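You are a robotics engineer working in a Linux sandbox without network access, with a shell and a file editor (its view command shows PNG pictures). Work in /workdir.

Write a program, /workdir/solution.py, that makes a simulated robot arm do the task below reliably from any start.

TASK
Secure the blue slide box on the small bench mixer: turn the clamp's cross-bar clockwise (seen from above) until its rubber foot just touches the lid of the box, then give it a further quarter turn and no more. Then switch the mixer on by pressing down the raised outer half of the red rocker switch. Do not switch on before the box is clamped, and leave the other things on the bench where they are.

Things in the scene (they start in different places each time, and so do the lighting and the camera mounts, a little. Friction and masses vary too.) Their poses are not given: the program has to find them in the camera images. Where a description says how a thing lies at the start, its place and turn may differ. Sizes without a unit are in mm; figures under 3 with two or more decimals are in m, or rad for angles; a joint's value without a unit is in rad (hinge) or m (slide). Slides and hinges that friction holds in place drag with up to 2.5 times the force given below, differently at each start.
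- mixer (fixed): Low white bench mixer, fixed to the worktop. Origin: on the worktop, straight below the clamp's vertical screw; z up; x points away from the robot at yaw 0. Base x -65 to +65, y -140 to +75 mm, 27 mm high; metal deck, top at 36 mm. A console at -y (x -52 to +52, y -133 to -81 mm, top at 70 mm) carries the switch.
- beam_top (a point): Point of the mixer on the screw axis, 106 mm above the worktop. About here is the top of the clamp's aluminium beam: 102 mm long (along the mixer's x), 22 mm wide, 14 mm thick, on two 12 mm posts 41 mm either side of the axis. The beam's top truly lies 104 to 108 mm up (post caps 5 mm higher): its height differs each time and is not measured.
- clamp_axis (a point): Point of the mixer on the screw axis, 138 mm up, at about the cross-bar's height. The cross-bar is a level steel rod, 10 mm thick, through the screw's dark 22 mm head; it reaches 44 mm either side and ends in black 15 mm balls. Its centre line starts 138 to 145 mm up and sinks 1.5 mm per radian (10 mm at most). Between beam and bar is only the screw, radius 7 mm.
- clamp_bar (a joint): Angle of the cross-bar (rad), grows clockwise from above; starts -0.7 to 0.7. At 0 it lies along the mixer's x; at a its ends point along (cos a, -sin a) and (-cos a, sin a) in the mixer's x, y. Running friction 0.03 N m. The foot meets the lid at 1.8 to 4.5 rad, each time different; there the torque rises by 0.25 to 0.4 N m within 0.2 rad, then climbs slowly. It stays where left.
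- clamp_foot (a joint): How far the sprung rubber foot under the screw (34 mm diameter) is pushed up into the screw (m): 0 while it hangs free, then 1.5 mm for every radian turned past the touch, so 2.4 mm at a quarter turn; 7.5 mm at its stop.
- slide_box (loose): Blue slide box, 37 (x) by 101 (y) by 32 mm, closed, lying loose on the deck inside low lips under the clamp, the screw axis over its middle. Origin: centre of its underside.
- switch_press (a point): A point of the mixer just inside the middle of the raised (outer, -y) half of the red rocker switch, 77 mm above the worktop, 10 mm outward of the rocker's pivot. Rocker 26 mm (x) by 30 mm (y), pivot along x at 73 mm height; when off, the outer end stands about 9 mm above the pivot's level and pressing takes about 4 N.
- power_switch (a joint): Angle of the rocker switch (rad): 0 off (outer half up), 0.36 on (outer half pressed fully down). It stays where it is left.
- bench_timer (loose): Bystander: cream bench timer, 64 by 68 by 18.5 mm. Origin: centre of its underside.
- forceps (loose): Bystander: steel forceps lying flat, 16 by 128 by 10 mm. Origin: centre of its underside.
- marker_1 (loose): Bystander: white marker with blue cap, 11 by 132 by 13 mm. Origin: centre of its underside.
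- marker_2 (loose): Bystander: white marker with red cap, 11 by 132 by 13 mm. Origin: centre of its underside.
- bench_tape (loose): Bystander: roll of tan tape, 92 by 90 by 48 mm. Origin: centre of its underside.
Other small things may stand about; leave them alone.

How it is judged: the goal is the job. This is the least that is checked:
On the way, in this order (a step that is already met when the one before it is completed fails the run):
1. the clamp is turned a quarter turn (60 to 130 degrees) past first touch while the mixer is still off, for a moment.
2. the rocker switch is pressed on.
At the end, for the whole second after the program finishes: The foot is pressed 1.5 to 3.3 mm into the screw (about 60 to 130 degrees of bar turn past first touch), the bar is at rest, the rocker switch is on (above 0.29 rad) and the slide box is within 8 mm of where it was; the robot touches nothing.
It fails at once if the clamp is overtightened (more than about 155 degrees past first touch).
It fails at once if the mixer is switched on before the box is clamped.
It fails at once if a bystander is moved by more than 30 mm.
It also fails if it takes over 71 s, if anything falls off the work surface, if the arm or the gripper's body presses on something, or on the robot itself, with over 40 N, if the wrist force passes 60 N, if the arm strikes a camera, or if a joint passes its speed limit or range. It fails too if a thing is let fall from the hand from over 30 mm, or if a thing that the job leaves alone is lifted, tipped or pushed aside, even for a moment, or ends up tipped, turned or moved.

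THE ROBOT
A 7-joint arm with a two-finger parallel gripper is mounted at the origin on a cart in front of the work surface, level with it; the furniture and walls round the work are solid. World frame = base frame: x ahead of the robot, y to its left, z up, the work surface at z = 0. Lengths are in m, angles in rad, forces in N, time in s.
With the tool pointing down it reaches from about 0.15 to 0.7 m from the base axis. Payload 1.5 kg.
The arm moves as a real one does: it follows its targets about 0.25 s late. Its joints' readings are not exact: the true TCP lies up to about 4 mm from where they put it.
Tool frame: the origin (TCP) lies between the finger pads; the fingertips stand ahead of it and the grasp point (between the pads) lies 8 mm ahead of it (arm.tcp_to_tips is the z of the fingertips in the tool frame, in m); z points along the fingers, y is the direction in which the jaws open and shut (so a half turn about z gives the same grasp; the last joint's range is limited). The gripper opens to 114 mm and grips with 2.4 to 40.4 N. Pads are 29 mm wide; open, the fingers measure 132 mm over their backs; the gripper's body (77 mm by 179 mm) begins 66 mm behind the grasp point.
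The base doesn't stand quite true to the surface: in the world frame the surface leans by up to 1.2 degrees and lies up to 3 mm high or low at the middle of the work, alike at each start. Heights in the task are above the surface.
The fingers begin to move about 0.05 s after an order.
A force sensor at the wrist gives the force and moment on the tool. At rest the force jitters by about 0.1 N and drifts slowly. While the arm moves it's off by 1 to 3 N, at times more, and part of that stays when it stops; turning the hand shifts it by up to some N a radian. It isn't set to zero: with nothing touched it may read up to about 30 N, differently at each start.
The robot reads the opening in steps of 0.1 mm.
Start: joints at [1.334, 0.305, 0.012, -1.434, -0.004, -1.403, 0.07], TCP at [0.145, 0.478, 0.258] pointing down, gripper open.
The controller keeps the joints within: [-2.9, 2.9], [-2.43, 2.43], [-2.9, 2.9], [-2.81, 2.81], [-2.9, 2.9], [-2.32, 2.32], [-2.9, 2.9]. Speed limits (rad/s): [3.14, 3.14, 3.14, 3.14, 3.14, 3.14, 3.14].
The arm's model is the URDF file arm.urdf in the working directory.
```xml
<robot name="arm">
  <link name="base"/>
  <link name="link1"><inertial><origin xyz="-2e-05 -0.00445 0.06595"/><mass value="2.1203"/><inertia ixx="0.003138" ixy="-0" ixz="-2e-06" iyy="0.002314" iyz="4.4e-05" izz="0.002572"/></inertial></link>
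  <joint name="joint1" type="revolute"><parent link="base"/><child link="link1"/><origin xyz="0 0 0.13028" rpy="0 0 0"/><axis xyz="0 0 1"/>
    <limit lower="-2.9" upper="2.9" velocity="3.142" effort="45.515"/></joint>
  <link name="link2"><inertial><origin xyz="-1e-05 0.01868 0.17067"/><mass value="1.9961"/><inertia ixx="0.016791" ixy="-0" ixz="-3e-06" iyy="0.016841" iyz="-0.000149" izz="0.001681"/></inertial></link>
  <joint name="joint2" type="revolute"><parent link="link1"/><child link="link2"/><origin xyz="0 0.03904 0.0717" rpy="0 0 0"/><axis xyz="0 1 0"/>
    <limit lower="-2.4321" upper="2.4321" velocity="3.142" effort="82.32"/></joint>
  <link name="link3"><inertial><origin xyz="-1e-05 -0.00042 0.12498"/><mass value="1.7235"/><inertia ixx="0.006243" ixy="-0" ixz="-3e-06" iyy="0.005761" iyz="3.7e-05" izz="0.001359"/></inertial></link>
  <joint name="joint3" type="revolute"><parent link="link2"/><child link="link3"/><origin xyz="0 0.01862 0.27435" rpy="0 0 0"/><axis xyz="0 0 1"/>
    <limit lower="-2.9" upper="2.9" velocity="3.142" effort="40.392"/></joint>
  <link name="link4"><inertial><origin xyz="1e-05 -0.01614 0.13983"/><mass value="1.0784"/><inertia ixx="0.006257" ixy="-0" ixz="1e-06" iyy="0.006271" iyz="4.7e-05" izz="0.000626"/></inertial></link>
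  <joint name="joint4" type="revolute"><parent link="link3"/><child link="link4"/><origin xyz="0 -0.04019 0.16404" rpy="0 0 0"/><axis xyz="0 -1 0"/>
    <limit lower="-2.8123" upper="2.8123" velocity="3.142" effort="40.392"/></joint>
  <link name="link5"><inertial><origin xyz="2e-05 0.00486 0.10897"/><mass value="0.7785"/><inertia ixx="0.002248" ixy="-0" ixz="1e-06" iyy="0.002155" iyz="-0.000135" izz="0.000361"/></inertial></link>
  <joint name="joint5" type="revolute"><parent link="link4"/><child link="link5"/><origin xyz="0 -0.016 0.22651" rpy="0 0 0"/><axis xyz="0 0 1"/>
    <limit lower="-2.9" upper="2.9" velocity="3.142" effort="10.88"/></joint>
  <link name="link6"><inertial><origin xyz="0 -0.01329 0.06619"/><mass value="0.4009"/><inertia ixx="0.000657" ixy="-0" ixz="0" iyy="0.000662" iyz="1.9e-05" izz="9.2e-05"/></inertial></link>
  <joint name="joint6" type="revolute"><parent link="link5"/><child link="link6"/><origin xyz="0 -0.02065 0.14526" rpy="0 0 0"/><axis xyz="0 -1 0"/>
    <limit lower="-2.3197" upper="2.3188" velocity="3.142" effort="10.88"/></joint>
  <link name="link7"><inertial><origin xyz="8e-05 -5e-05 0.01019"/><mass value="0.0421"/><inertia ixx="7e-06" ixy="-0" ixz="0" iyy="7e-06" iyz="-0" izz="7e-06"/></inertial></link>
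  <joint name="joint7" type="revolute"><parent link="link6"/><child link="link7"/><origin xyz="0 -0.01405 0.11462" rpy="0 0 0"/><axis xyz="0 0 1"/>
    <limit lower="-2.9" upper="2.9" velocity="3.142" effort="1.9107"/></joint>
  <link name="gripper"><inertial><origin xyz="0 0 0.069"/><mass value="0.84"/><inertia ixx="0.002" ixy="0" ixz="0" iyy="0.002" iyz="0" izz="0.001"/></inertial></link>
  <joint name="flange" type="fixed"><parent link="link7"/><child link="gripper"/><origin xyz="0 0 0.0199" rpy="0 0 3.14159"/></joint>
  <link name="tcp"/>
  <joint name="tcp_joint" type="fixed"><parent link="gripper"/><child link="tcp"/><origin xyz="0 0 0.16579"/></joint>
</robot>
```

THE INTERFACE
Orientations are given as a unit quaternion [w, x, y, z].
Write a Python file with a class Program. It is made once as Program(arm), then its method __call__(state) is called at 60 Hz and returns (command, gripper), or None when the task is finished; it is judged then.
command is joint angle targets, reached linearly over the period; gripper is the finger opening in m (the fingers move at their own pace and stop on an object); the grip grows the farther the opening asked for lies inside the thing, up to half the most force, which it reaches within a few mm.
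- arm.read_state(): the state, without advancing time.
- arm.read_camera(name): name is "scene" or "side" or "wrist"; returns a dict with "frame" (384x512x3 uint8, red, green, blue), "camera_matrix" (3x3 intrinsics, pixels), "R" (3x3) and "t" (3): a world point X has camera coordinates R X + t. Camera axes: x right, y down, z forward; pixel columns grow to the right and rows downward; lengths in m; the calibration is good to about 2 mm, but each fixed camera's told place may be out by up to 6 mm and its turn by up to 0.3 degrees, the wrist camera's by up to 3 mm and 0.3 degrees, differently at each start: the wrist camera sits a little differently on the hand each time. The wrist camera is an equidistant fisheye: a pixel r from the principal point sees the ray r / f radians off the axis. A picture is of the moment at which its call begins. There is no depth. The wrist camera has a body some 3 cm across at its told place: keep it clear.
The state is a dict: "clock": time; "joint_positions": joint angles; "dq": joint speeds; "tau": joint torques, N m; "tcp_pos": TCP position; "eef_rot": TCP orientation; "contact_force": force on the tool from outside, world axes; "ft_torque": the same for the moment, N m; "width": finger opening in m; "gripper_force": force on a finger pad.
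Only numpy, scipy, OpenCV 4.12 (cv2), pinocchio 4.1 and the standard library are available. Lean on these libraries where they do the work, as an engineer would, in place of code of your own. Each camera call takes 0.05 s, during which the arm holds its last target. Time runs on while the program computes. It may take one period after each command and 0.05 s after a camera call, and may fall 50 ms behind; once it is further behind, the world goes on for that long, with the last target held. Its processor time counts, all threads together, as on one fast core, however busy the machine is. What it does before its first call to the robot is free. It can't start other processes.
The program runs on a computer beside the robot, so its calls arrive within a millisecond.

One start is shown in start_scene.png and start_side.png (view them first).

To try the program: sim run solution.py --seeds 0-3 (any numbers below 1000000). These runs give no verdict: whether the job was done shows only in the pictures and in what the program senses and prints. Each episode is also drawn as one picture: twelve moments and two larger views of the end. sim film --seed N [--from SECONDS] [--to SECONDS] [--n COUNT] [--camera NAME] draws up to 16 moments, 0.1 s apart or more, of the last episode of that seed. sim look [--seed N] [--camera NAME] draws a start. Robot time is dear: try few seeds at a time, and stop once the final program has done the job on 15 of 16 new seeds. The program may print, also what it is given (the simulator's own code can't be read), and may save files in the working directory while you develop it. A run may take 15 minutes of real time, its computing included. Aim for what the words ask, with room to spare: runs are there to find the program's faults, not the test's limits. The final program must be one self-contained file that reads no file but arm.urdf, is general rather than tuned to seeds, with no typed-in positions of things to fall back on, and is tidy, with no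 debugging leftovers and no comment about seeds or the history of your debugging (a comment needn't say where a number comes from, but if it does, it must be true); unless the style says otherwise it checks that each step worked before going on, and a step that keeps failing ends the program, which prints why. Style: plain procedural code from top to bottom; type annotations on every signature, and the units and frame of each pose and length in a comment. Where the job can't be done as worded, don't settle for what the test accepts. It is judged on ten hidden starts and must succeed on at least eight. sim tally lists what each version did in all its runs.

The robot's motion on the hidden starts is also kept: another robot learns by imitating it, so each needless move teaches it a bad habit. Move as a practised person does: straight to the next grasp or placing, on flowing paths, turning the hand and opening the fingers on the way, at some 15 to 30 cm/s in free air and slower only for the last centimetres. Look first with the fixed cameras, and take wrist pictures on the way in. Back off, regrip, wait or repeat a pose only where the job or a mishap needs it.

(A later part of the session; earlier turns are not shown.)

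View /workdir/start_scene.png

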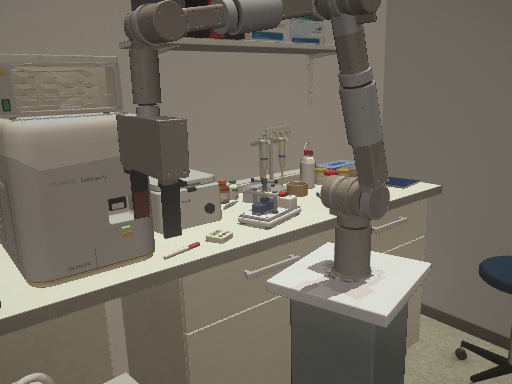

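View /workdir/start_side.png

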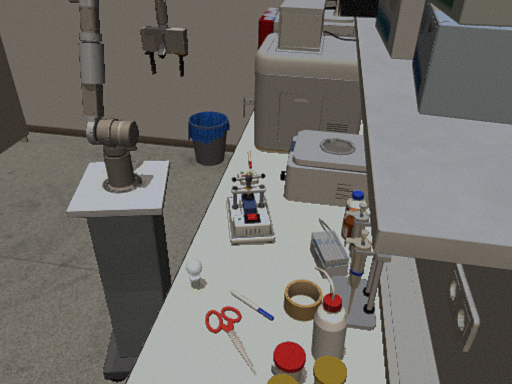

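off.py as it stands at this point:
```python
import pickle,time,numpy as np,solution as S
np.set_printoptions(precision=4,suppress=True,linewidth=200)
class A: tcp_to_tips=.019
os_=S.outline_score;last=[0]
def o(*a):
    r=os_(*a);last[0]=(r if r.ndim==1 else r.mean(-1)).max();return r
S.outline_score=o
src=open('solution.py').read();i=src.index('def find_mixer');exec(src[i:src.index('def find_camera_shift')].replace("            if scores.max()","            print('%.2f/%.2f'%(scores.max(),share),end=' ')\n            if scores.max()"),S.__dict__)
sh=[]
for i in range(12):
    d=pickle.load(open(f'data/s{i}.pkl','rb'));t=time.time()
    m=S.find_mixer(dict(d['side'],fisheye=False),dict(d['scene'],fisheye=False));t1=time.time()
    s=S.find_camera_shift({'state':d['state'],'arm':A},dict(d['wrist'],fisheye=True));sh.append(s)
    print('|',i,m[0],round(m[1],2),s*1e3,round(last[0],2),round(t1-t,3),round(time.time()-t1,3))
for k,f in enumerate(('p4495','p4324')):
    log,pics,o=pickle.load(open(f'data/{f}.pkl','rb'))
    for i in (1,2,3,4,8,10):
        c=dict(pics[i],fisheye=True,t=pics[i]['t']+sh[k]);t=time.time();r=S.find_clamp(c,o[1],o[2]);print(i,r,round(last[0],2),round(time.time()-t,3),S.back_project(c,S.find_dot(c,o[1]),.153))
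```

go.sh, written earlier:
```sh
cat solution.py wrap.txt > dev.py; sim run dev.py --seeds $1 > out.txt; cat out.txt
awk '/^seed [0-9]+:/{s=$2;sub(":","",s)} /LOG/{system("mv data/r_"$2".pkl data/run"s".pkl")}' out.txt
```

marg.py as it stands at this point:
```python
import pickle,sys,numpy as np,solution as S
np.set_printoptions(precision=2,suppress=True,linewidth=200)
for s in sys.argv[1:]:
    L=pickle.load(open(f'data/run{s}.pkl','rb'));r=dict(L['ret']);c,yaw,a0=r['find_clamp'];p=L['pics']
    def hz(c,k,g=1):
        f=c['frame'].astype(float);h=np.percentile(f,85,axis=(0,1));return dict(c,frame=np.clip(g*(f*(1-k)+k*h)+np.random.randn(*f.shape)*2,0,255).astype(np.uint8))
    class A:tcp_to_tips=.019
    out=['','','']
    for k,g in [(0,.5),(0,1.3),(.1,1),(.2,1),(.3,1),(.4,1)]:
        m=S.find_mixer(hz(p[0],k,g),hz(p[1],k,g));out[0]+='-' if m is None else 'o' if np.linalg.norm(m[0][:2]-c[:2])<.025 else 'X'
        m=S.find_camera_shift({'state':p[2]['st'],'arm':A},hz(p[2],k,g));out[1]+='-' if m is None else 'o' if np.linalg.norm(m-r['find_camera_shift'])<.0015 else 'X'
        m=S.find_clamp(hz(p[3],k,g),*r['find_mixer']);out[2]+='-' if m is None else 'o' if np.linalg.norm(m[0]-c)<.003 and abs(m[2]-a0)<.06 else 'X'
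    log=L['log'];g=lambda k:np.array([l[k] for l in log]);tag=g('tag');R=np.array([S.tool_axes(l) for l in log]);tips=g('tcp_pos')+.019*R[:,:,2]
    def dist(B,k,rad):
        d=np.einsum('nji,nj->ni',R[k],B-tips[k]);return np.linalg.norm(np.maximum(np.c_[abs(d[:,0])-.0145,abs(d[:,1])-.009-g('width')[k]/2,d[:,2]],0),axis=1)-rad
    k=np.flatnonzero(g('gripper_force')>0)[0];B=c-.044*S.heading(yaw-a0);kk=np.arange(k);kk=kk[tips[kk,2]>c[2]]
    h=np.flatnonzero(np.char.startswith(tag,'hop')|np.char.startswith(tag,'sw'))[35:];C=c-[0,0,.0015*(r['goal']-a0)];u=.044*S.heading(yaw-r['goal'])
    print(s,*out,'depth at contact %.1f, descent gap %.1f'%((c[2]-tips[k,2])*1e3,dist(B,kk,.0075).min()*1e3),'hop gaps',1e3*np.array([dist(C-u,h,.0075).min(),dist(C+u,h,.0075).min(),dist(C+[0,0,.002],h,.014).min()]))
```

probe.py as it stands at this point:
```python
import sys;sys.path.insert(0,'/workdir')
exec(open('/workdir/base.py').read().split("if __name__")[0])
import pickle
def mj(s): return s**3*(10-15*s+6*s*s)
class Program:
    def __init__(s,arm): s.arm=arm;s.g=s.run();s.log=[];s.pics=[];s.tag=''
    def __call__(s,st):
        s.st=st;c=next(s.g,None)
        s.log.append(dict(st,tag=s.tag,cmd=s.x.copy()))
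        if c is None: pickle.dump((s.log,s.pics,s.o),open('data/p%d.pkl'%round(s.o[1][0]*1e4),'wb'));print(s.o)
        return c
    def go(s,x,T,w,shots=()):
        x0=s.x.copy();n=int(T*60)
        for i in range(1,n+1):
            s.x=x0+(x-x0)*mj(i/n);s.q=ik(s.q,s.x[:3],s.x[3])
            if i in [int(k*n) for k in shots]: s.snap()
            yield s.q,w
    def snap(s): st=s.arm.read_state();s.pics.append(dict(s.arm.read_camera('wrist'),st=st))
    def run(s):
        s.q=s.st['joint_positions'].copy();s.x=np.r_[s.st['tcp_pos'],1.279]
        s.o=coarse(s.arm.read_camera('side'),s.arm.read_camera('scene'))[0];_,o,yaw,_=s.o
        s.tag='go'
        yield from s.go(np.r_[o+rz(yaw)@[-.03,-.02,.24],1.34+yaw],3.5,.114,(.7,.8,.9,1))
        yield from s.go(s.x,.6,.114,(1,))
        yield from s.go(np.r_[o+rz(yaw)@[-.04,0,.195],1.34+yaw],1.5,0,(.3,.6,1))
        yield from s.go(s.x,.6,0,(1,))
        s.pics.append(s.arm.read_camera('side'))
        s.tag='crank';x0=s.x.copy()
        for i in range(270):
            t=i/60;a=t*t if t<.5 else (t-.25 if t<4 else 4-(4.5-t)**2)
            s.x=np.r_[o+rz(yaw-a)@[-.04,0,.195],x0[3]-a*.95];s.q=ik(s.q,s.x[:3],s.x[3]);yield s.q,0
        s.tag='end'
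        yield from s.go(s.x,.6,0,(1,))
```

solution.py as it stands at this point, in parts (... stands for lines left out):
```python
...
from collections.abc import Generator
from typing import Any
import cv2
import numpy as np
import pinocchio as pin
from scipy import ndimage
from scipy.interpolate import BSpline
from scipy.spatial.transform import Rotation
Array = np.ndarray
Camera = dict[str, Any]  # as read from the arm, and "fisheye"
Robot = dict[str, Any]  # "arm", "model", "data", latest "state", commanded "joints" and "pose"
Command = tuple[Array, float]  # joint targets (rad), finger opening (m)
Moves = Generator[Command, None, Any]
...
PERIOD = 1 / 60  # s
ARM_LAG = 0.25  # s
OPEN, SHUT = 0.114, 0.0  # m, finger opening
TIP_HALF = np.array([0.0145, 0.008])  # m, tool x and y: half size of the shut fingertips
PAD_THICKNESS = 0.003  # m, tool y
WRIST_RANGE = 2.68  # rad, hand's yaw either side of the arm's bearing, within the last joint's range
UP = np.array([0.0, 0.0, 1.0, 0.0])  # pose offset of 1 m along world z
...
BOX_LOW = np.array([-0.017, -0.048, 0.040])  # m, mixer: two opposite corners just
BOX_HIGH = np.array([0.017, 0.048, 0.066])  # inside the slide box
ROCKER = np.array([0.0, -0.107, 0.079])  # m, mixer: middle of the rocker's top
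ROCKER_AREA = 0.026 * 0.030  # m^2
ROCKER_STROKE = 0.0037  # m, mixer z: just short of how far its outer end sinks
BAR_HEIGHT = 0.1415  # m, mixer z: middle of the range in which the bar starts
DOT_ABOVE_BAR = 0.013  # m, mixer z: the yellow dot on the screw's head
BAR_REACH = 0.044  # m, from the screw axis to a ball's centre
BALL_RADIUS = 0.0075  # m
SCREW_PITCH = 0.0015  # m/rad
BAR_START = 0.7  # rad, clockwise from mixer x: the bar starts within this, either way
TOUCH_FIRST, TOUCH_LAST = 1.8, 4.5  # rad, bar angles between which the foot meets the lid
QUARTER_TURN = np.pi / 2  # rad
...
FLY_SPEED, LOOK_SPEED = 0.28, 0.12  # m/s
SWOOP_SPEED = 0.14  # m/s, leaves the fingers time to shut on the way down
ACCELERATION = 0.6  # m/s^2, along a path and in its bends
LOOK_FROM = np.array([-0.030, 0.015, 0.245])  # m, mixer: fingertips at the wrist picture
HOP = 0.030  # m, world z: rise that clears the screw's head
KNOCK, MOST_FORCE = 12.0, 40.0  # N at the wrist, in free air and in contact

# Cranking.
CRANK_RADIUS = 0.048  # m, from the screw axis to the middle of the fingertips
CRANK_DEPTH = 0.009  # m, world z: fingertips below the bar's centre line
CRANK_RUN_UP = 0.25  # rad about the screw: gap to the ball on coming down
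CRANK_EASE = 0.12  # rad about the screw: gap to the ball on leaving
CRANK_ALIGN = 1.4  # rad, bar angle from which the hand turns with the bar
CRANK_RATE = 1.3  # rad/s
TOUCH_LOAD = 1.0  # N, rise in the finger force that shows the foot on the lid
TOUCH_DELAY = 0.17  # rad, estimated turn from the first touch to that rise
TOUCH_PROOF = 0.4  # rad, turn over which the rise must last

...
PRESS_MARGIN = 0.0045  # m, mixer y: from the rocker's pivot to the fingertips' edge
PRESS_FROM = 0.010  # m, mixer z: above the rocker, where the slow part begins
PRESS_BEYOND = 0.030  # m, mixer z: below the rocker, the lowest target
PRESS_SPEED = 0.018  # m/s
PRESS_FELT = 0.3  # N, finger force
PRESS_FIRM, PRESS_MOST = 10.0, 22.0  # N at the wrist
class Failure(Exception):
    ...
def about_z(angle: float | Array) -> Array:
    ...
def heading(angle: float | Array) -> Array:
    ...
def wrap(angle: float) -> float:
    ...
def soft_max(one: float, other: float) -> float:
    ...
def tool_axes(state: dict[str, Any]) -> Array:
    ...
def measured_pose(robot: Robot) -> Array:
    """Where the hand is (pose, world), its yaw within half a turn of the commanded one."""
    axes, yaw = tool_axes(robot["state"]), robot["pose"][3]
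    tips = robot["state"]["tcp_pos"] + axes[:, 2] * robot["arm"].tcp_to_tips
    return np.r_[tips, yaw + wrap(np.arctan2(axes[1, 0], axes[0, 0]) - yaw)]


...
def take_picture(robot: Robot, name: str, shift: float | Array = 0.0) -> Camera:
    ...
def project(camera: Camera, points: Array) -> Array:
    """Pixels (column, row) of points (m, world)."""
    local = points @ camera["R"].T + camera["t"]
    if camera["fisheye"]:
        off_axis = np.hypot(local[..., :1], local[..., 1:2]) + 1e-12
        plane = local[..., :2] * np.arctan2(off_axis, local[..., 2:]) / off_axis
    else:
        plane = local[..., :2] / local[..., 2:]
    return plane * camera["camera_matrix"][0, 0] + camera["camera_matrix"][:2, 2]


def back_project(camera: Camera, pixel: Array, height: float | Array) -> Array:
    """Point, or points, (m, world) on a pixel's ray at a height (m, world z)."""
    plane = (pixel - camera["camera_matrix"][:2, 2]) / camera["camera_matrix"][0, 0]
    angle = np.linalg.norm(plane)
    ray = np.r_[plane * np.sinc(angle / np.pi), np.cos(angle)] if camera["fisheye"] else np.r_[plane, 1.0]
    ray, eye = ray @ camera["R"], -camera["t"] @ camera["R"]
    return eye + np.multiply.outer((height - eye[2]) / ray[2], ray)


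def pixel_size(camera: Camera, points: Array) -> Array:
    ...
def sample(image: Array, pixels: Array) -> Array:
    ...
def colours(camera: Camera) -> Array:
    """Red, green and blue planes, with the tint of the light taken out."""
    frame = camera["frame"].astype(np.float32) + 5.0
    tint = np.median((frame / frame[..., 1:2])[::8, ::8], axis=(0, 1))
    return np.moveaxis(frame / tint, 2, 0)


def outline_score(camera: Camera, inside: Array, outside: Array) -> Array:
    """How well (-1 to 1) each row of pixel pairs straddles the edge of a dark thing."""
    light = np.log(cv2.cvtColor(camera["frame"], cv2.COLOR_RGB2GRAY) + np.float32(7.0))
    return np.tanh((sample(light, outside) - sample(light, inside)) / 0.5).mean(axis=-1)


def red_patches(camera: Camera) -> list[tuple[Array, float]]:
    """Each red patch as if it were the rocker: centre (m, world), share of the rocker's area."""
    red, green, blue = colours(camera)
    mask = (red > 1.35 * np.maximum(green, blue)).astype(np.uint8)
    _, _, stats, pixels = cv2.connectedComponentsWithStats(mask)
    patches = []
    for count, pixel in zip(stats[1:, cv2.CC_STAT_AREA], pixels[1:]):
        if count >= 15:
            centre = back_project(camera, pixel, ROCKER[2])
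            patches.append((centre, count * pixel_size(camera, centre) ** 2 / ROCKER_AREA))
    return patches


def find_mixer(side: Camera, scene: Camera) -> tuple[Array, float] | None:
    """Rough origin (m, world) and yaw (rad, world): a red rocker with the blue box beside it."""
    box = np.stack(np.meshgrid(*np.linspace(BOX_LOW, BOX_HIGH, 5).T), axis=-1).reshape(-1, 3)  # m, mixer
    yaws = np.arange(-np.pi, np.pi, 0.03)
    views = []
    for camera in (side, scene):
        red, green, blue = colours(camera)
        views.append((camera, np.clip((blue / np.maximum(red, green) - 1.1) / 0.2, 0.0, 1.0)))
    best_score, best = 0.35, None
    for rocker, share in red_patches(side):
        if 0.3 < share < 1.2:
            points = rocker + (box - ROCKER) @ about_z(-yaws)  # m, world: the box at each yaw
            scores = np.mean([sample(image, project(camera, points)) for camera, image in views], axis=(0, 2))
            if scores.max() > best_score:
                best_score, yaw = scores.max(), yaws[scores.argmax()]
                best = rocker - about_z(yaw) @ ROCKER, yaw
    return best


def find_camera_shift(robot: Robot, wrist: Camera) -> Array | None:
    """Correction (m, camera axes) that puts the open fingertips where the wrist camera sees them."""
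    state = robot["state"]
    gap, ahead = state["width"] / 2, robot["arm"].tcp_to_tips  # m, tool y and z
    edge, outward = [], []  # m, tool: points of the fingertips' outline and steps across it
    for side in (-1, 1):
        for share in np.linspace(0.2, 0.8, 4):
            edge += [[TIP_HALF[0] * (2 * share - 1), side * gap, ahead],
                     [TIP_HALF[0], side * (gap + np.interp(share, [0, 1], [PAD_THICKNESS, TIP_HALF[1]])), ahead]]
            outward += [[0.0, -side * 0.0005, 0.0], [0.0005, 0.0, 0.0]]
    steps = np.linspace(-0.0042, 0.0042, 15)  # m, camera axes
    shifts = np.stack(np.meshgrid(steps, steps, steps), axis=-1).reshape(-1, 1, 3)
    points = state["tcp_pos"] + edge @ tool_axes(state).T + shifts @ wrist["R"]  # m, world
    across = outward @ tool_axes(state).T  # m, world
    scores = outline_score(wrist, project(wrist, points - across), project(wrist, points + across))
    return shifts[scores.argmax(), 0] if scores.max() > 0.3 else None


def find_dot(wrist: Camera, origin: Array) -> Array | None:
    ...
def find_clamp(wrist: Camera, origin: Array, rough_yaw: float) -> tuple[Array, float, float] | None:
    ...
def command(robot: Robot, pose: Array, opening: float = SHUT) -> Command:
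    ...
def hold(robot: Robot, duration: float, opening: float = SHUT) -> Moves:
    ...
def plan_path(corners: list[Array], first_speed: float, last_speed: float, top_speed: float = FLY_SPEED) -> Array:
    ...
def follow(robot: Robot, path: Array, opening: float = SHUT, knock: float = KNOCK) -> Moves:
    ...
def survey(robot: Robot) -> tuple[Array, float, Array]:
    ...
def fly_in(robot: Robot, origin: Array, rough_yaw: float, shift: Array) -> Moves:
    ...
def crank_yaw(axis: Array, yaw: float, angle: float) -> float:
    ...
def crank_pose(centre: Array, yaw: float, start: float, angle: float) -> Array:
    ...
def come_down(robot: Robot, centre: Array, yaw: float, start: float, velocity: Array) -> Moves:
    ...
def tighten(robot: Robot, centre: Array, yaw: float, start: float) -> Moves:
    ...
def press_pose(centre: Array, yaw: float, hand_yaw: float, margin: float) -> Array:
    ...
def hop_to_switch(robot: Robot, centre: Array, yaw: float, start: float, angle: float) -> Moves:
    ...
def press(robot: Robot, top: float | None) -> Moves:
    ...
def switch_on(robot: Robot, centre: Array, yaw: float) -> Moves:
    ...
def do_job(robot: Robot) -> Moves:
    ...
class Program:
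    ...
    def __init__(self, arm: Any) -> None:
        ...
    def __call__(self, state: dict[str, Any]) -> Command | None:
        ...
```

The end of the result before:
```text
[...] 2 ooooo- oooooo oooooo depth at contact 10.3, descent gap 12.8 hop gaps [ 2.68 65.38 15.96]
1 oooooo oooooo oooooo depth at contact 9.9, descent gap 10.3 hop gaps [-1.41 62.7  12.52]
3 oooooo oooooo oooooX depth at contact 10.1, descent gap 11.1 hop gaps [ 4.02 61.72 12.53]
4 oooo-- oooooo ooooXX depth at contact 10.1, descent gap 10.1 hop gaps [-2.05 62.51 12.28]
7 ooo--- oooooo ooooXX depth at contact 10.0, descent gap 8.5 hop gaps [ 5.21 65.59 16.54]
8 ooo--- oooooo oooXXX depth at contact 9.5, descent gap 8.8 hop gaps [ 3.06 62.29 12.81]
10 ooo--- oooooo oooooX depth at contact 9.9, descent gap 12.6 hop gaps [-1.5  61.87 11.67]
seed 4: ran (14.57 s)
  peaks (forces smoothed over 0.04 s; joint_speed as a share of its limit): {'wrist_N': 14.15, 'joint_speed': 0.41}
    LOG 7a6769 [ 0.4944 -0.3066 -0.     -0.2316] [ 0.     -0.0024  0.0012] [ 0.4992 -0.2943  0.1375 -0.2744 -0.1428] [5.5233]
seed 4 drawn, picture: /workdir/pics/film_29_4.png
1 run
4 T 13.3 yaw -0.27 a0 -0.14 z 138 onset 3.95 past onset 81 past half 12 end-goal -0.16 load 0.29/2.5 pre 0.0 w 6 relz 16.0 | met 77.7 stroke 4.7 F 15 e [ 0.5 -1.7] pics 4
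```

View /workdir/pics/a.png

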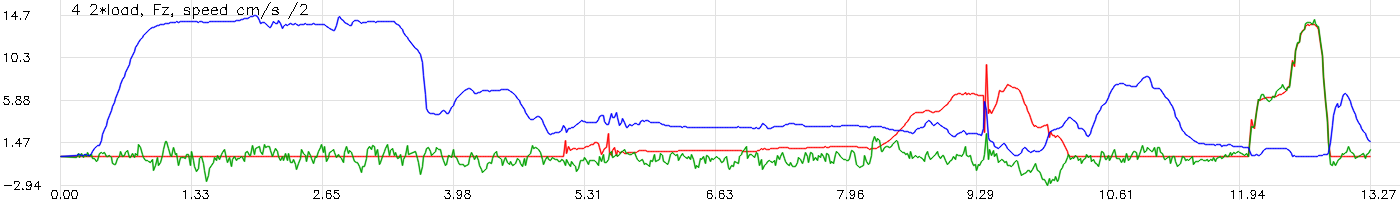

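```bash
cd /workdir; python - <<'E'
s=open('solution.py').read()
s=s.replace('''with the tint of the light taken out."""
    frame = camera["frame"].astype(np.float32) + 5.0
    tint = np.median((frame / frame[..., 1:2])[::8, ::8], axis=(0, 1))
    return np.moveaxis(frame / tint, 2, 0)
''','''with the light's tint and most of its glare taken out."""
    frame = camera["frame"].astype(np.float32) + 1.0
    frame /= np.median(frame[::8, ::8] / frame[::8, ::8, 1:2], axis=(0, 1))
    darkest = cv2.erode(cv2.blur(frame[..., 1], (3, 3)), np.ones((71, 71), np.uint8))
    return np.maximum(np.array(cv2.split(frame)) - 0.8 * cv2.blur(darkest, (31, 31)), 0.0) + 8.0
''').replace('''np.log(cv2.cvtColor(camera["frame"], cv2.COLOR_RGB2GRAY) + np.float32(7.0))''','''np.log(colours(camera).mean(axis=0))''').replace("CRANK_EASE = 0.12","CRANK_EASE = 0.18")
open('solution.py','w').write(s)
E
sed -i "s/<.06 else 'X'/<.06 else str(np.r_[(m[0]-c)*1e3,m[2]-a0])/" marg.py; python marg.py 0 2 1 3 4 7 8 10 | cut -d'd' -f1; python off.py | cut -c1-170
```

```text
0 oooooo oooooo oooooo 
2 oooooo oooooo oooooo 
1 oooooo oooooo oo[-0.78  0.91  3.    0.01]ooo 
3 oooooo oooooo oooooo 
4 oooooo oooooo oooooo 
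7 oooooo oooooo oooooo 
8 oooooo oooooo oooooo 
10 oooooo oooooo oooooo 
0.01/1.06 0.73/0.80 | 0 [ 0.4516 -0.2541 -0.    ] -0.47 [ 0.6  0.6 -1.2] 0.94 0.026 0.016
0.29/0.43 0.76/0.81 | 1 [ 0.4325 -0.2483 -0.    ] 0.22 [-2.4  0.  -1.8] 0.91 0.023 0.015
0.05/0.41 0.19/0.39 0.68/0.81 | 2 [ 0.4797 -0.3361 -0.    ] -0.71 [0.6 1.2 0.6] 0.88 0.025 0.016
0.01/0.46 0.25/0.31 0.77/0.76 | 3 [ 0.4818 -0.2393 -0.    ] 0.34 [ 0.  -0.6 -2.4] 0.96 0.024 0.015
0.00/0.86 0.23/0.49 0.69/0.77 | 4 [ 0.4972 -0.3073 -0.    ] -0.26 [ 0.  -2.4  1.2] 0.91 0.025 0.017
0.66/0.80 0.04/1.19 0.05/0.47 | 5 [ 0.4929 -0.1903 -0.    ] -0.14 [ 0.6 -3.   0. ] 0.92 0.024 0.016
0.09/0.40 0.74/0.83 0.30/0.35 | 6 [ 0.4229 -0.187  -0.    ] -0.11 [ 0.6  0.  -3. ] 0.94 0.026 0.017
0.00/0.82 0.65/0.77 | 7 [ 0.4777 -0.1792 -0.    ] -0.17 [-0.6 -0.6 -1.8] 0.96 0.025 0.016
0.35/0.31 0.71/0.69 0.11/0.39 0.37/0.44 | 8 [ 0.4174 -0.1879 -0.    ] 0.1 [-1.2  0.  -1.8] 0.95 0.027 0.015
0.77/0.75 | 9 [ 0.4334 -0.2943 -0.    ] 0.16 [ 1.2 -1.2 -1.8] 0.9 0.017 0.015
0.00/0.88 0.21/0.31 0.67/0.63 | 10 [ 0.3969 -0.3239 -0.    ] -0.08 [-1.8  0.   1.2] 0.93 0.023 0.015
0.00/1.08 0.23/0.31 0.74/0.68 | 11 [ 0.4282 -0.1705 -0.    ] -0.35 [1.2 1.2 1.2] 0.94 0.024 0.015
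1 None 0.23 0.03 [ 0.4185 -0.2763  0.153 ]
2 (array([ 0.4552, -0.2457,  0.1355]), np.float64(-0.5195385242027755), np.float64(0.4620541293870346)) 0.85 0.03 [ 0.4548 -0.2438  0.153 ]
3 (array([ 0.4555, -0.2453,  0.1365]), np.float64(-0.5145634373798149), np.float64(0.4670292162099954)) 0.79 0.031 [ 0.4553 -0.2443  0.153 ]
4 (array([ 0.4554, -0.2451,  0.1365]), np.float64(-0.5111667735774977), np.float64(0.47042588001231245)) 0.8 0.028 [ 0.4553 -0.2441  0.153 ]
8 None 0.8 0.015 [ 0.4555 -0.2439  0.153 ]
10 (array([ 0.4552, -0.2454,  0.1365]), np.float64(-0.5015489594870051), np.float64(0.5200436941028053)) 0.55 0.03 [ 0.454 -0.247  0.153]
1 (array([ 0.4243, -0.231 ,  0.1435]), np.float64(0.25408481342718614), np.float64(-0.2643225329829999)) 0.62 0.023 [ 0.4253 -0.2331  0.153 ]
2 (array([ 0.4258, -0.2337,  0.1395]), np.float64(0.24967113549524436), np.float64(-0.24873621091494158)) 0.76 0.023 [ 0.4257 -0.2335  0.153 ]
3 (array([ 0.4259, -0.2335,  0.1395]), np.float64(0.25010617608234464), np.float64(-0.24830117032784127)) 0.77 0.023 [ 0.4258 -0.2334  0.153 ]
4 (array([ 0.4258, -0.2336,  0.1395]), np.float64(0.2512651027021564), np.float64(-0.2671422437080295)) 0.78 0.021 [ 0.4257 -0.2335  0.153 ]
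8 (array([ 0.426 , -0.2336,  0.1385]), np.float64(0.27090402460433183), np.float64(-0.22750332180585442)) 0.68 0.022 [ 0.4256 -0.2331  0.153 ]
10 (array([ 0.4253, -0.2339,  0.1395]), np.float64(0.25525820803518495), np.float64(-0.24314913837500107)) 0.52 0.023 [ 0.4253 -0.2341  0.153 ]
```

```bash
cd /workdir; sed -i 's/best_score, best = 0.35, None/best_score, best = 0.42, None/' solution.py; sed -n '1,85p;255,500p' solution.py; awk 'length>120' solution.py
```

```text
"""Clamp the slide box on the bench mixer, then switch the mixer on.

The shut fingertips crank one ball of the cross-bar round the screw. That takes
the bar all the way in one stroke, which the last joint's range would not always
allow with the bar gripped. The finger force tells where the foot meets the lid.

Units are m, rad, s and N. Frames:
  world  the robot's base: x ahead, y left, z up.
  mixer  on the worktop below the screw: z up, the switch at -y.
  tool   at the TCP: z along the fingers, y the way the jaws open.
A "pose" is [x, y, z, yaw] of the hand pointing down: the middle of the fingertips'
ends (m, world) and the heading of the tool's x axis (rad, about world z).
"""
from collections.abc import Generator
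from typing import Any

import cv2
import numpy as np
import pinocchio as pin
from scipy import ndimage
from scipy.interpolate import BSpline
from scipy.spatial.transform import Rotation

Array = np.ndarray
Camera = dict[str, Any]  # as read from the arm, and "fisheye"
Robot = dict[str, Any]  # "arm", "model", "data", latest "state", commanded "joints" and "pose"
Command = tuple[Array, float]  # joint targets (rad), finger opening (m)
Moves = Generator[Command, None, Any]

# The robot.
PERIOD = 1 / 60  # s
ARM_LAG = 0.25  # s
OPEN, SHUT = 0.114, 0.0  # m, finger opening
TIP_HALF = np.array([0.0145, 0.008])  # m, tool x and y: half size of the shut fingertips
PAD_THICKNESS = 0.003  # m, tool y
WRIST_RANGE = 2.68  # rad, hand's yaw either side of the arm's bearing, within the last joint's range
UP = np.array([0.0, 0.0, 1.0, 0.0])  # pose offset of 1 m along world z

# The mixer.
BOX_LOW = np.array([-0.017, -0.048, 0.040])  # m, mixer: two opposite corners just
BOX_HIGH = np.array([0.017, 0.048, 0.066])  # inside the slide box
ROCKER = np.array([0.0, -0.107, 0.079])  # m, mixer: middle of the rocker's top
ROCKER_AREA = 0.026 * 0.030  # m^2
ROCKER_STROKE = 0.0037  # m, mixer z: just short of how far its outer end sinks
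BAR_HEIGHT = 0.1415  # m, mixer z: middle of the range in which the bar starts
DOT_ABOVE_BAR = 0.013  # m, mixer z: the yellow dot on the screw's head
BAR_REACH = 0.044  # m, from the screw axis to a ball's centre
BALL_RADIUS = 0.0075  # m
SCREW_PITCH = 0.0015  # m/rad
BAR_START = 0.7  # rad, clockwise from mixer x: the bar starts within this, either way
TOUCH_FIRST, TOUCH_LAST = 1.8, 4.5  # rad, bar angles between which the foot meets the lid
QUARTER_TURN = np.pi / 2  # rad

# Moving about.
FLY_SPEED, LOOK_SPEED = 0.28, 0.12  # m/s
SWOOP_SPEED = 0.14  # m/s, leaves the fingers time to shut on the way down
ACCELERATION = 0.6  # m/s^2, along a path and in its bends
LOOK_FROM = np.array([-0.030, 0.015, 0.245])  # m, mixer: fingertips at the wrist picture
HOP = 0.030  # m, world z: rise that clears the screw's head
KNOCK, MOST_FORCE = 12.0, 40.0  # N at the wrist, in free air and in contact

# Cranking.
CRANK_RADIUS = 0.048  # m, from the screw axis to the middle of the fingertips
CRANK_DEPTH = 0.009  # m, world z: fingertips below the bar's centre line
CRANK_RUN_UP = 0.25  # rad about the screw: gap to the ball on coming down
CRANK_EASE = 0.18  # rad about the screw: gap to the ball on leaving
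CRANK_ALIGN = 1.4  # rad, bar angle from which the hand turns with the bar
CRANK_RATE = 1.3  # rad/s
TOUCH_LOAD = 1.0  # N, rise in the finger force that shows the foot on the lid
TOUCH_DELAY = 0.17  # rad, estimated turn from the first touch to that rise
TOUCH_PROOF = 0.4  # rad, turn over which the rise must last

# Pressing.
PRESS_MARGIN = 0.0045  # m, mixer y: from the rocker's pivot to the fingertips' edge
PRESS_FROM = 0.010  # m, mixer z: above the rocker, where the slow part begins
PRESS_BEYOND = 0.030  # m, mixer z: below the rocker, the lowest target
PRESS_SPEED = 0.018  # m/s
PRESS_FELT = 0.3  # N, finger force
PRESS_FIRM, PRESS_MOST = 10.0, 22.0  # N at the wrist


class Failure(Exception):
    """A step did not work; the text says why."""


    if scores.max() < 0.35:
        return None
    level, turn = np.unravel_index(scores.argmax(), scores.shape)
    along = centres[level] - rockers[0]  # m, world: the mixer's y direction
    yaw = np.arctan2(-along[0], along[1])
    return centres[level], yaw, wrap(yaw - bearings[turn])


# -------------------------------------------------------------------- motion

def command(robot: Robot, pose: Array, opening: float = SHUT) -> Command:
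    """Joint targets for a pose (world) near the last one, and a finger opening (m).
    Joint 3 is left as it is, which keeps the elbow up."""
    model, data, joints = robot["model"], robot["data"], robot["joints"].copy()
    frame, free = model.getFrameId("tcp"), [0, 1, 3, 4, 5, 6]
    tcp = pose[:3] + [0.0, 0.0, robot["arm"].tcp_to_tips]  # m, world
    axes = about_z(pose[3]) @ np.diag([1.0, -1.0, -1.0])
    for _ in range(3):
        jacobian = pin.computeFrameJacobian(model, data, joints, frame, pin.LOCAL_WORLD_ALIGNED)
        place = pin.updateFramePlacement(model, data, frame)
        error = np.r_[tcp - place.translation, pin.log3(axes @ place.rotation.T)]
        joints[free] += np.linalg.solve(jacobian[:, free], error)
    if (np.any(np.abs(joints) > model.upperPositionLimit)
            or np.any(np.abs(joints - robot["joints"]) > model.velocityLimit * PERIOD)):
        raise Failure("the path is beyond the joints' range or speed")
    robot["joints"], robot["pose"] = joints, pose
    return joints, opening


def hold(robot: Robot, duration: float, opening: float = SHUT) -> Moves:
    """Keep the last target for a time (s), with a finger opening (m)."""
    for _ in range(round(duration / PERIOD)):
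        yield robot["joints"], opening


def plan_path(corners: list[Array], first_speed: float, last_speed: float, top_speed: float = FLY_SPEED) -> Array:
    """A pose (world) for each period along a curve that rounds off the corners (poses, world),
    with the given speeds (m/s) at its ends and at most."""
    degree = min(2, len(corners) - 1)
    knots = np.pad(np.linspace(0.0, 1.0, len(corners) - degree + 1), degree, mode="edge")
    curve, shares = BSpline(knots, np.array(corners), degree), np.linspace(0.0, 1.0, 1000)
    poses, tangent, bend = curve(shares), curve(shares, 1)[:, :3], curve(shares, 2)[:, :3]
    steps = np.linalg.norm(np.diff(poses[:, :3], axis=0), axis=1)  # m
    gain = 2 * ACCELERATION * np.r_[0.0, np.cumsum(steps)]  # squared speed to be had from the start on
    radius = np.linalg.norm(tangent, axis=1) ** 3 / (np.linalg.norm(np.cross(tangent, bend), axis=1) + 1e-12)  # m
    squared = np.minimum(top_speed ** 2, ACCELERATION * radius)
    squared[[0, -1]] = first_speed ** 2, last_speed ** 2
    squared = np.minimum.accumulate(squared - gain) + gain
    squared = np.minimum.accumulate((squared + gain)[::-1])[::-1] - gain
    speed = np.sqrt(np.maximum(squared, 1e-8))
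    times = np.r_[0.0, np.cumsum(2 * steps / (speed[1:] + speed[:-1]))]
    ticks = np.linspace(0.0, times[-1], round(times[-1] / PERIOD) + 1)[1:]
    return curve(np.interp(ticks, times, shares))


def follow(robot: Robot, path: Array, opening: float = SHUT, knock: float = KNOCK) -> Moves:
    """Move along poses (world) with a finger opening (m); give up at a knock (N)."""
    tare = robot["state"]["contact_force"]
    for pose in path:
        if np.linalg.norm(robot["state"]["contact_force"] - tare) > knock:
            raise Failure("the hand met something on its way")
        yield command(robot, pose, opening)


# ------------------------------------------------------------------- the job

def survey(robot: Robot) -> tuple[Array, float, Array]:
    """The mixer's rough origin (m, world) and yaw (rad, world), and the wrist camera's
    correction (m, camera axes)."""
    for _ in range(3):
        mixer = find_mixer(take_picture(robot, "side"), take_picture(robot, "scene"))
        shift = find_camera_shift(robot, take_picture(robot, "wrist"))
        if mixer is not None and shift is not None:
            return *mixer, shift
    raise Failure("the fixed cameras do not show the mixer" if mixer is None
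                  else "the wrist camera does not show the fingertips")


def fly_in(robot: Robot, origin: Array, rough_yaw: float, shift: Array) -> Moves:
    """Fly over the mixer (origin in m, yaw in rad, world) and find the clamp in passing, with
    the wrist camera corrected by shift (m, camera axes). Returns what find_clamp does and the
    hand's velocity (pose per s, world)."""
    start = robot["pose"]
    look = np.r_[origin + about_z(rough_yaw) @ LOOK_FROM, crank_yaw(origin, rough_yaw, 0.0)]  # pose, world
    velocity = LOOK_SPEED * np.r_[(look - start)[:3], 0.0] / np.linalg.norm((look - start)[:3])
    yield from follow(robot, plan_path([start, look + velocity * ARM_LAG], 0.0, LOOK_SPEED), OPEN)
    for _ in range(3):
        clamp = find_clamp(take_picture(robot, "wrist", shift), origin, rough_yaw)
        if clamp is not None:
            return *clamp, velocity
        velocity = np.zeros(4)
        look = look + np.r_[about_z(rough_yaw) @ [0.010, -0.025, 0.0], 0.0]  # the step: m, mixer
        yield from follow(robot, plan_path([robot["pose"], look], 0.0, 0.0), OPEN)
        yield from hold(robot, ARM_LAG, OPEN)
    raise Failure("the wrist camera does not show the cross-bar and the switch")


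def crank_yaw(axis: Array, yaw: float, angle: float) -> float:
    """The hand's yaw (rad, world) at a bar angle (rad), for a mixer with its screw at axis
    (m, world) and the given yaw (rad, world).

    The hand keeps its heading until a finger's flat back faces the ball, then turns with the
    bar as far as the last joint allows."""
    bearing = np.arctan2(axis[1], axis[0])  # rad, world
    first = min(yaw + np.pi - CRANK_ALIGN, bearing + WRIST_RANGE)
    return soft_max(-soft_max(angle - yaw - np.pi, -first), bearing - WRIST_RANGE)


def crank_pose(centre: Array, yaw: float, start: float, angle: float) -> Array:
    """The pose (world) that has pushed the bar to an angle (rad), for a bar found at centre
    (m, world) and angle start (rad) on a mixer with the given yaw (rad, world)."""
    hand_yaw = crank_yaw(centre, yaw, angle)
    skew = hand_yaw - yaw + angle  # rad, from the bar to tool x
    stand_off = BALL_RADIUS + np.linalg.norm(TIP_HALF * [np.sin(skew), np.cos(skew)])  # m, across the bar
    tips = centre - CRANK_RADIUS * heading(yaw - angle + np.arcsin(stand_off / CRANK_RADIUS))  # m, world
    tips[2] -= CRANK_DEPTH + SCREW_PITCH * (angle - start)
    return np.r_[tips, hand_yaw]


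def come_down(robot: Robot, centre: Array, yaw: float, start: float, velocity: Array) -> Moves:
    """Shut the fingers and swoop in behind the nearer ball. The arguments are those of
    crank_pose and the hand's velocity (pose per s, world)."""
    entry = crank_pose(centre, yaw, start, start - CRANK_RUN_UP)  # pose, world
    behind = crank_pose(centre, yaw, start, start - CRANK_RUN_UP - 0.12)  # pose, world
    ahead = robot["pose"] + 0.1 * velocity - 0.001 * UP  # pose, world
    corners = [robot["pose"], ahead, behind + 1.5 * HOP * UP, behind, entry]
    yield from follow(robot, plan_path(corners, np.linalg.norm(velocity), CRANK_RATE * CRANK_RADIUS, SWOOP_SPEED))
    if robot["state"]["width"] > OPEN / 3:
        raise Failure("the fingers do not shut")


def tighten(robot: Robot, centre: Array, yaw: float, start: float) -> Moves:
    """Crank the bar to a quarter turn past the touch. The arguments are those of crank_pose.
    Returns the bar's last angle (rad)."""
    tare = robot["state"]["contact_force"]  # N, world
    target = angle = last_free = start - CRANK_RUN_UP  # rad, bar angles
    goal, rate, loads = np.inf, CRANK_RATE, []
    while angle + rate * ARM_LAG < goal:
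        rate = np.clip(2.5 * (goal - angle), CRANK_RATE / 3, CRANK_RATE)
        target += rate * PERIOD
        yield command(robot, crank_pose(centre, yaw, start, target))

        asked, actual = robot["pose"][:3] - centre, measured_pose(robot)[:3] - centre  # m, world axes
        angle = target - np.arctan2(np.cross(asked, actual)[2], asked[:2] @ actual[:2])
        load = robot["state"]["gripper_force"]
        if np.linalg.norm(robot["state"]["contact_force"] - tare) > MOST_FORCE:
            raise Failure("the cross-bar jams")
        loads.append(load)
        if np.isinf(goal):
            free_limit = np.median(loads) + TOUCH_LOAD
            if load < free_limit or angle < TOUCH_FIRST - 0.3:
                last_free = angle
            if last_free > TOUCH_LAST + 0.6:
                raise Failure("the foot was not felt to meet the lid")
            if angle > last_free + TOUCH_PROOF:
                goal = last_free - TOUCH_DELAY + QUARTER_TURN
        elif max(loads[-12:]) < free_limit:
            raise Failure("the fingers slipped off the cross-bar")
    return goal


def press_pose(centre: Array, yaw: float, hand_yaw: float, margin: float) -> Array:
    """The pose (world) over the rocker that keeps the fingertips a margin (m) outward of its
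    pivot, for the screw at centre (m, world) and the mixer's and the hand's yaw (rad, world)."""
    reach = TIP_HALF @ np.abs([np.sin(hand_yaw - yaw), np.cos(hand_yaw - yaw)])  # m, mixer y
    tips = ROCKER + [0.0, -margin - reach, PRESS_FROM]  # m, mixer
    return np.r_[centre * [1.0, 1.0, 0.0] + about_z(yaw) @ tips, hand_yaw]


def hop_to_switch(robot: Robot, centre: Array, yaw: float, start: float, angle: float) -> Moves:
    """Ease off the ball and hop over the clamp to the rocker. The arguments are those of crank_pose."""
    eased = crank_pose(centre, yaw, start, angle - CRANK_EASE)  # pose, world
    above = press_pose(centre, yaw, eased[3], PRESS_MARGIN)  # pose, world
    rise = eased + HOP * UP  # pose, world
    corners = [robot["pose"], eased, eased + 0.002 * UP, rise, rise + 0.002 * UP,
               above + (rise[2] - above[2]) * UP, above]
    yield from follow(robot, plan_path(corners, 0.0, PRESS_SPEED), knock=MOST_FORCE)


def press(robot: Robot, top: float | None) -> Moves:
    """Press down until the rocker has given by its stroke and stands firm, then lift off.
    Returns whether it did, and the height (m, world z) at which it was first felt; top is
    that height from an earlier try."""
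    tare = robot["state"]["contact_force"][2]  # N, world z
    push, pressed = 0.0, False
    while not pressed and push < PRESS_MOST and robot["pose"][2] > ROCKER[2] - PRESS_BEYOND:
        yield command(robot, robot["pose"] - PRESS_SPEED * PERIOD * UP)
        push = robot["state"]["contact_force"][2] - tare
        height = measured_pose(robot)[2]  # m, world z
        if top is None and robot["state"]["gripper_force"] > PRESS_FELT:
            top = height
        pressed = top is not None and top - height > ROCKER_STROKE and push > PRESS_FIRM
    clear = robot["pose"] + (ROCKER[2] + HOP - robot["pose"][2]) * UP  # pose, world
    yield from follow(robot, plan_path([robot["pose"], clear], 0.0, 0.0), knock=MOST_FORCE)
    yield from hold(robot, ARM_LAG)
    return pressed, top


def switch_on(robot: Robot, centre: Array, yaw: float) -> Moves:
    """Press the rocker, and once more further out if it does not give. The screw is at centre
    (m, world) and the mixer has the given yaw (rad, world)."""
    pressed, top = yield from press(robot, None)
    if not pressed:
        above = press_pose(centre, yaw, robot["pose"][3], 1.5 * PRESS_MARGIN)  # pose, world
        yield from follow(robot, plan_path([robot["pose"], above], 0.0, PRESS_SPEED))
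        pressed, _ = yield from press(robot, top)
    if not pressed:
        raise Failure("the rocker switch does not go down")


def do_job(robot: Robot) -> Moves:
    """The whole job, one command per period."""
    robot["joints"] = np.array(robot["state"]["joint_positions"])
    robot["pose"] = measured_pose(robot)
    try:
        origin, rough_yaw, shift = survey(robot)
        centre, yaw, start, velocity = yield from fly_in(robot, origin, rough_yaw, shift)
        yield from come_down(robot, centre, yaw, start, velocity)
        angle = yield from tighten(robot, centre, yaw, start)
        yield from hop_to_switch(robot, centre, yaw, start, angle)
        yield from switch_on(robot, centre, yaw)
    except Failure as failure:
        print(f"Stopped: {failure}.")


class Program:
    """Hands out the job's commands at the controller's rate."""

    def __init__(self, arm: Any) -> None:
        model = pin.buildModelFromUrdf("arm.urdf")
        self.robot: Robot = {"arm": arm, "model": model, "data": model.createData(), "pose": np.zeros(4)}
        self.job = do_job(self.robot)

    def __call__(self, state: dict[str, Any]) -> Command | None:
        self.robot["state"] = state
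        return next(self.job, None)
```

```bash
cd /workdir; python - <<'E'
s=open('solution.py').read()
for a,c in [('    tare = robot["state"]["contact_force"]','N, world'),('axes[:, 2] * robot["arm"].tcp_to_tips','m, world'),('    local = points @ camera["R"].T + camera["t"]','m, camera axes'),('-camera["t"] @ camera["R"]','world; eye in m'),('centre = back_project(camera, pixel, ROCKER[2])','m, world'),('axis=-1).reshape(-1, 1, 3)','m, camera axes'),('    start = robot["pose"]','pose, world'),('1.5 * HOP * UP, behind, entry]','poses, world'),('above[2]) * UP, above]','poses, world')]:
    assert s.count(a+'\n')==1,a
    s=s.replace(a+'\n',a+'  # '+c+'\n')
s=s.replace("behind the nearer ball","behind the ball at mixer -x")
open('solution.py','w').write(s)
w=open('wrap.txt').read().replace("        if c is None:\n","        if c is None:\n            take_picture(s.robot,'side')\n");open('wrap.txt','w').write(w)
E
md5sum solution.py; sh go.sh 101-108 | grep -v -e printed -e drawn -e LOG; python an.py $(seq 101 108)
```

View /workdir/pics/a.png

```text
880ec75896f83da12a708f1fc136aaed  solution.py
seed 101: ran (15.07 s)
  peaks (forces smoothed over 0.04 s; joint_speed as a share of its limit): {'wrist_N': 15.1, 'joint_speed': 0.41}
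seed 102: ran (14.07 s)
  peaks (forces smoothed over 0.04 s; joint_speed as a share of its limit): {'wrist_N': 16.88, 'joint_speed': 0.42}
seed 103: ran (13.33 s)
  peaks (forces smoothed over 0.04 s; joint_speed as a share of its limit): {'wrist_N': 15.6, 'joint_speed': 0.43}
seed 104: ran (13.87 s)
  peaks (forces smoothed over 0.04 s; joint_speed as a share of its limit): {'wrist_N': 14.4, 'joint_speed': 0.47}
seed 105: ran (14.58 s)
  peaks (forces smoothed over 0.04 s; joint_speed as a share of its limit): {'wrist_N': 16.27, 'joint_speed': 0.44}
seed 106: ran (13.37 s)
  peaks (forces smoothed over 0.04 s; joint_speed as a share of its limit): {'wrist_N': 14.38, 'joint_speed': 0.48}
seed 107: ran (14.47 s)
  peaks (forces smoothed over 0.04 s; joint_speed as a share of its limit): {'wrist_N': 14.39, 'joint_speed': 0.42}
seed 108: ran (13.83 s)
  peaks (forces smoothed over 0.04 s; joint_speed as a share of its limit): {'wrist_N': 14.53, 'joint_speed': 0.42}
8 run
101 T 13.7 yaw -0.11 a0 -0.08 z 138 onset 4.12 past onset 91 past half 81 end-goal 0.03 load 0.29/2.5 pre 0.0 w 6 relz 0.4 | met 76.6 stroke 4.6 F 15 e [ 0.1 -2.3] pics 5
102 T 12.7 yaw 0.16 a0 0.36 z 140 onset 4.20 past onset 93 past half 81 end-goal 0.03 load 0.28/2.5 pre 0.0 w 4 relz -0.6 | met 79.3 stroke 4.7 F 17 e [ 0.4 -2.1] pics 5
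103 T 12.0 yaw 0.33 a0 -0.10 z 138 onset 2.76 past onset 92 past half 75 end-goal 0.02 load 0.27/3.5 pre 0.0 w 8 relz -0.3 | met 79.6 stroke 4.8 F 16 e [ 0.6 -2. ] pics 5
104 T 12.5 yaw -0.29 a0 0.31 z 136 onset 3.81 past onset 91 past half 79 end-goal 0.01 load 0.28/2.7 pre 0.0 w 2 relz 0.4 | met 79.0 stroke 4.8 F 15 e [ 0.2 -2.1] pics 5
105 T 13.2 yaw -0.01 a0 -0.44 z 140 onset 4.12 past onset 91 past half 80 end-goal 0.02 load 0.28/2.5 pre 0.0 w 10 relz 0.3 | met 79.3 stroke 4.9 F 16 e [ 0.3 -2. ] pics 5
106 T 12.0 yaw -0.25 a0 0.63 z 133 onset 2.79 past onset 97 past half 76 end-goal 0.10 load 0.28/4.2 pre 0.0 w 1 relz 0.4 | met 78.3 stroke 4.7 F 14 e [ 0.5 -1.7] pics 5
107 T 13.1 yaw -0.29 a0 -0.70 z 137 onset 3.04 past onset 93 past half 77 end-goal 0.05 load 0.29/3.3 pre 0.0 w 8 relz 0.5 | met 77.7 stroke 4.7 F 15 e [ 0.5 -1.7] pics 5
108 T 12.5 yaw -0.13 a0 -0.16 z 138 onset 3.18 past onset 93 past half 78 end-goal 0.03 load 0.28/3.2 pre 0.0 w 4 relz 0.2 | met 78.7 stroke 4.6 F 15 e [ 0.3 -1.9] pics 5
```

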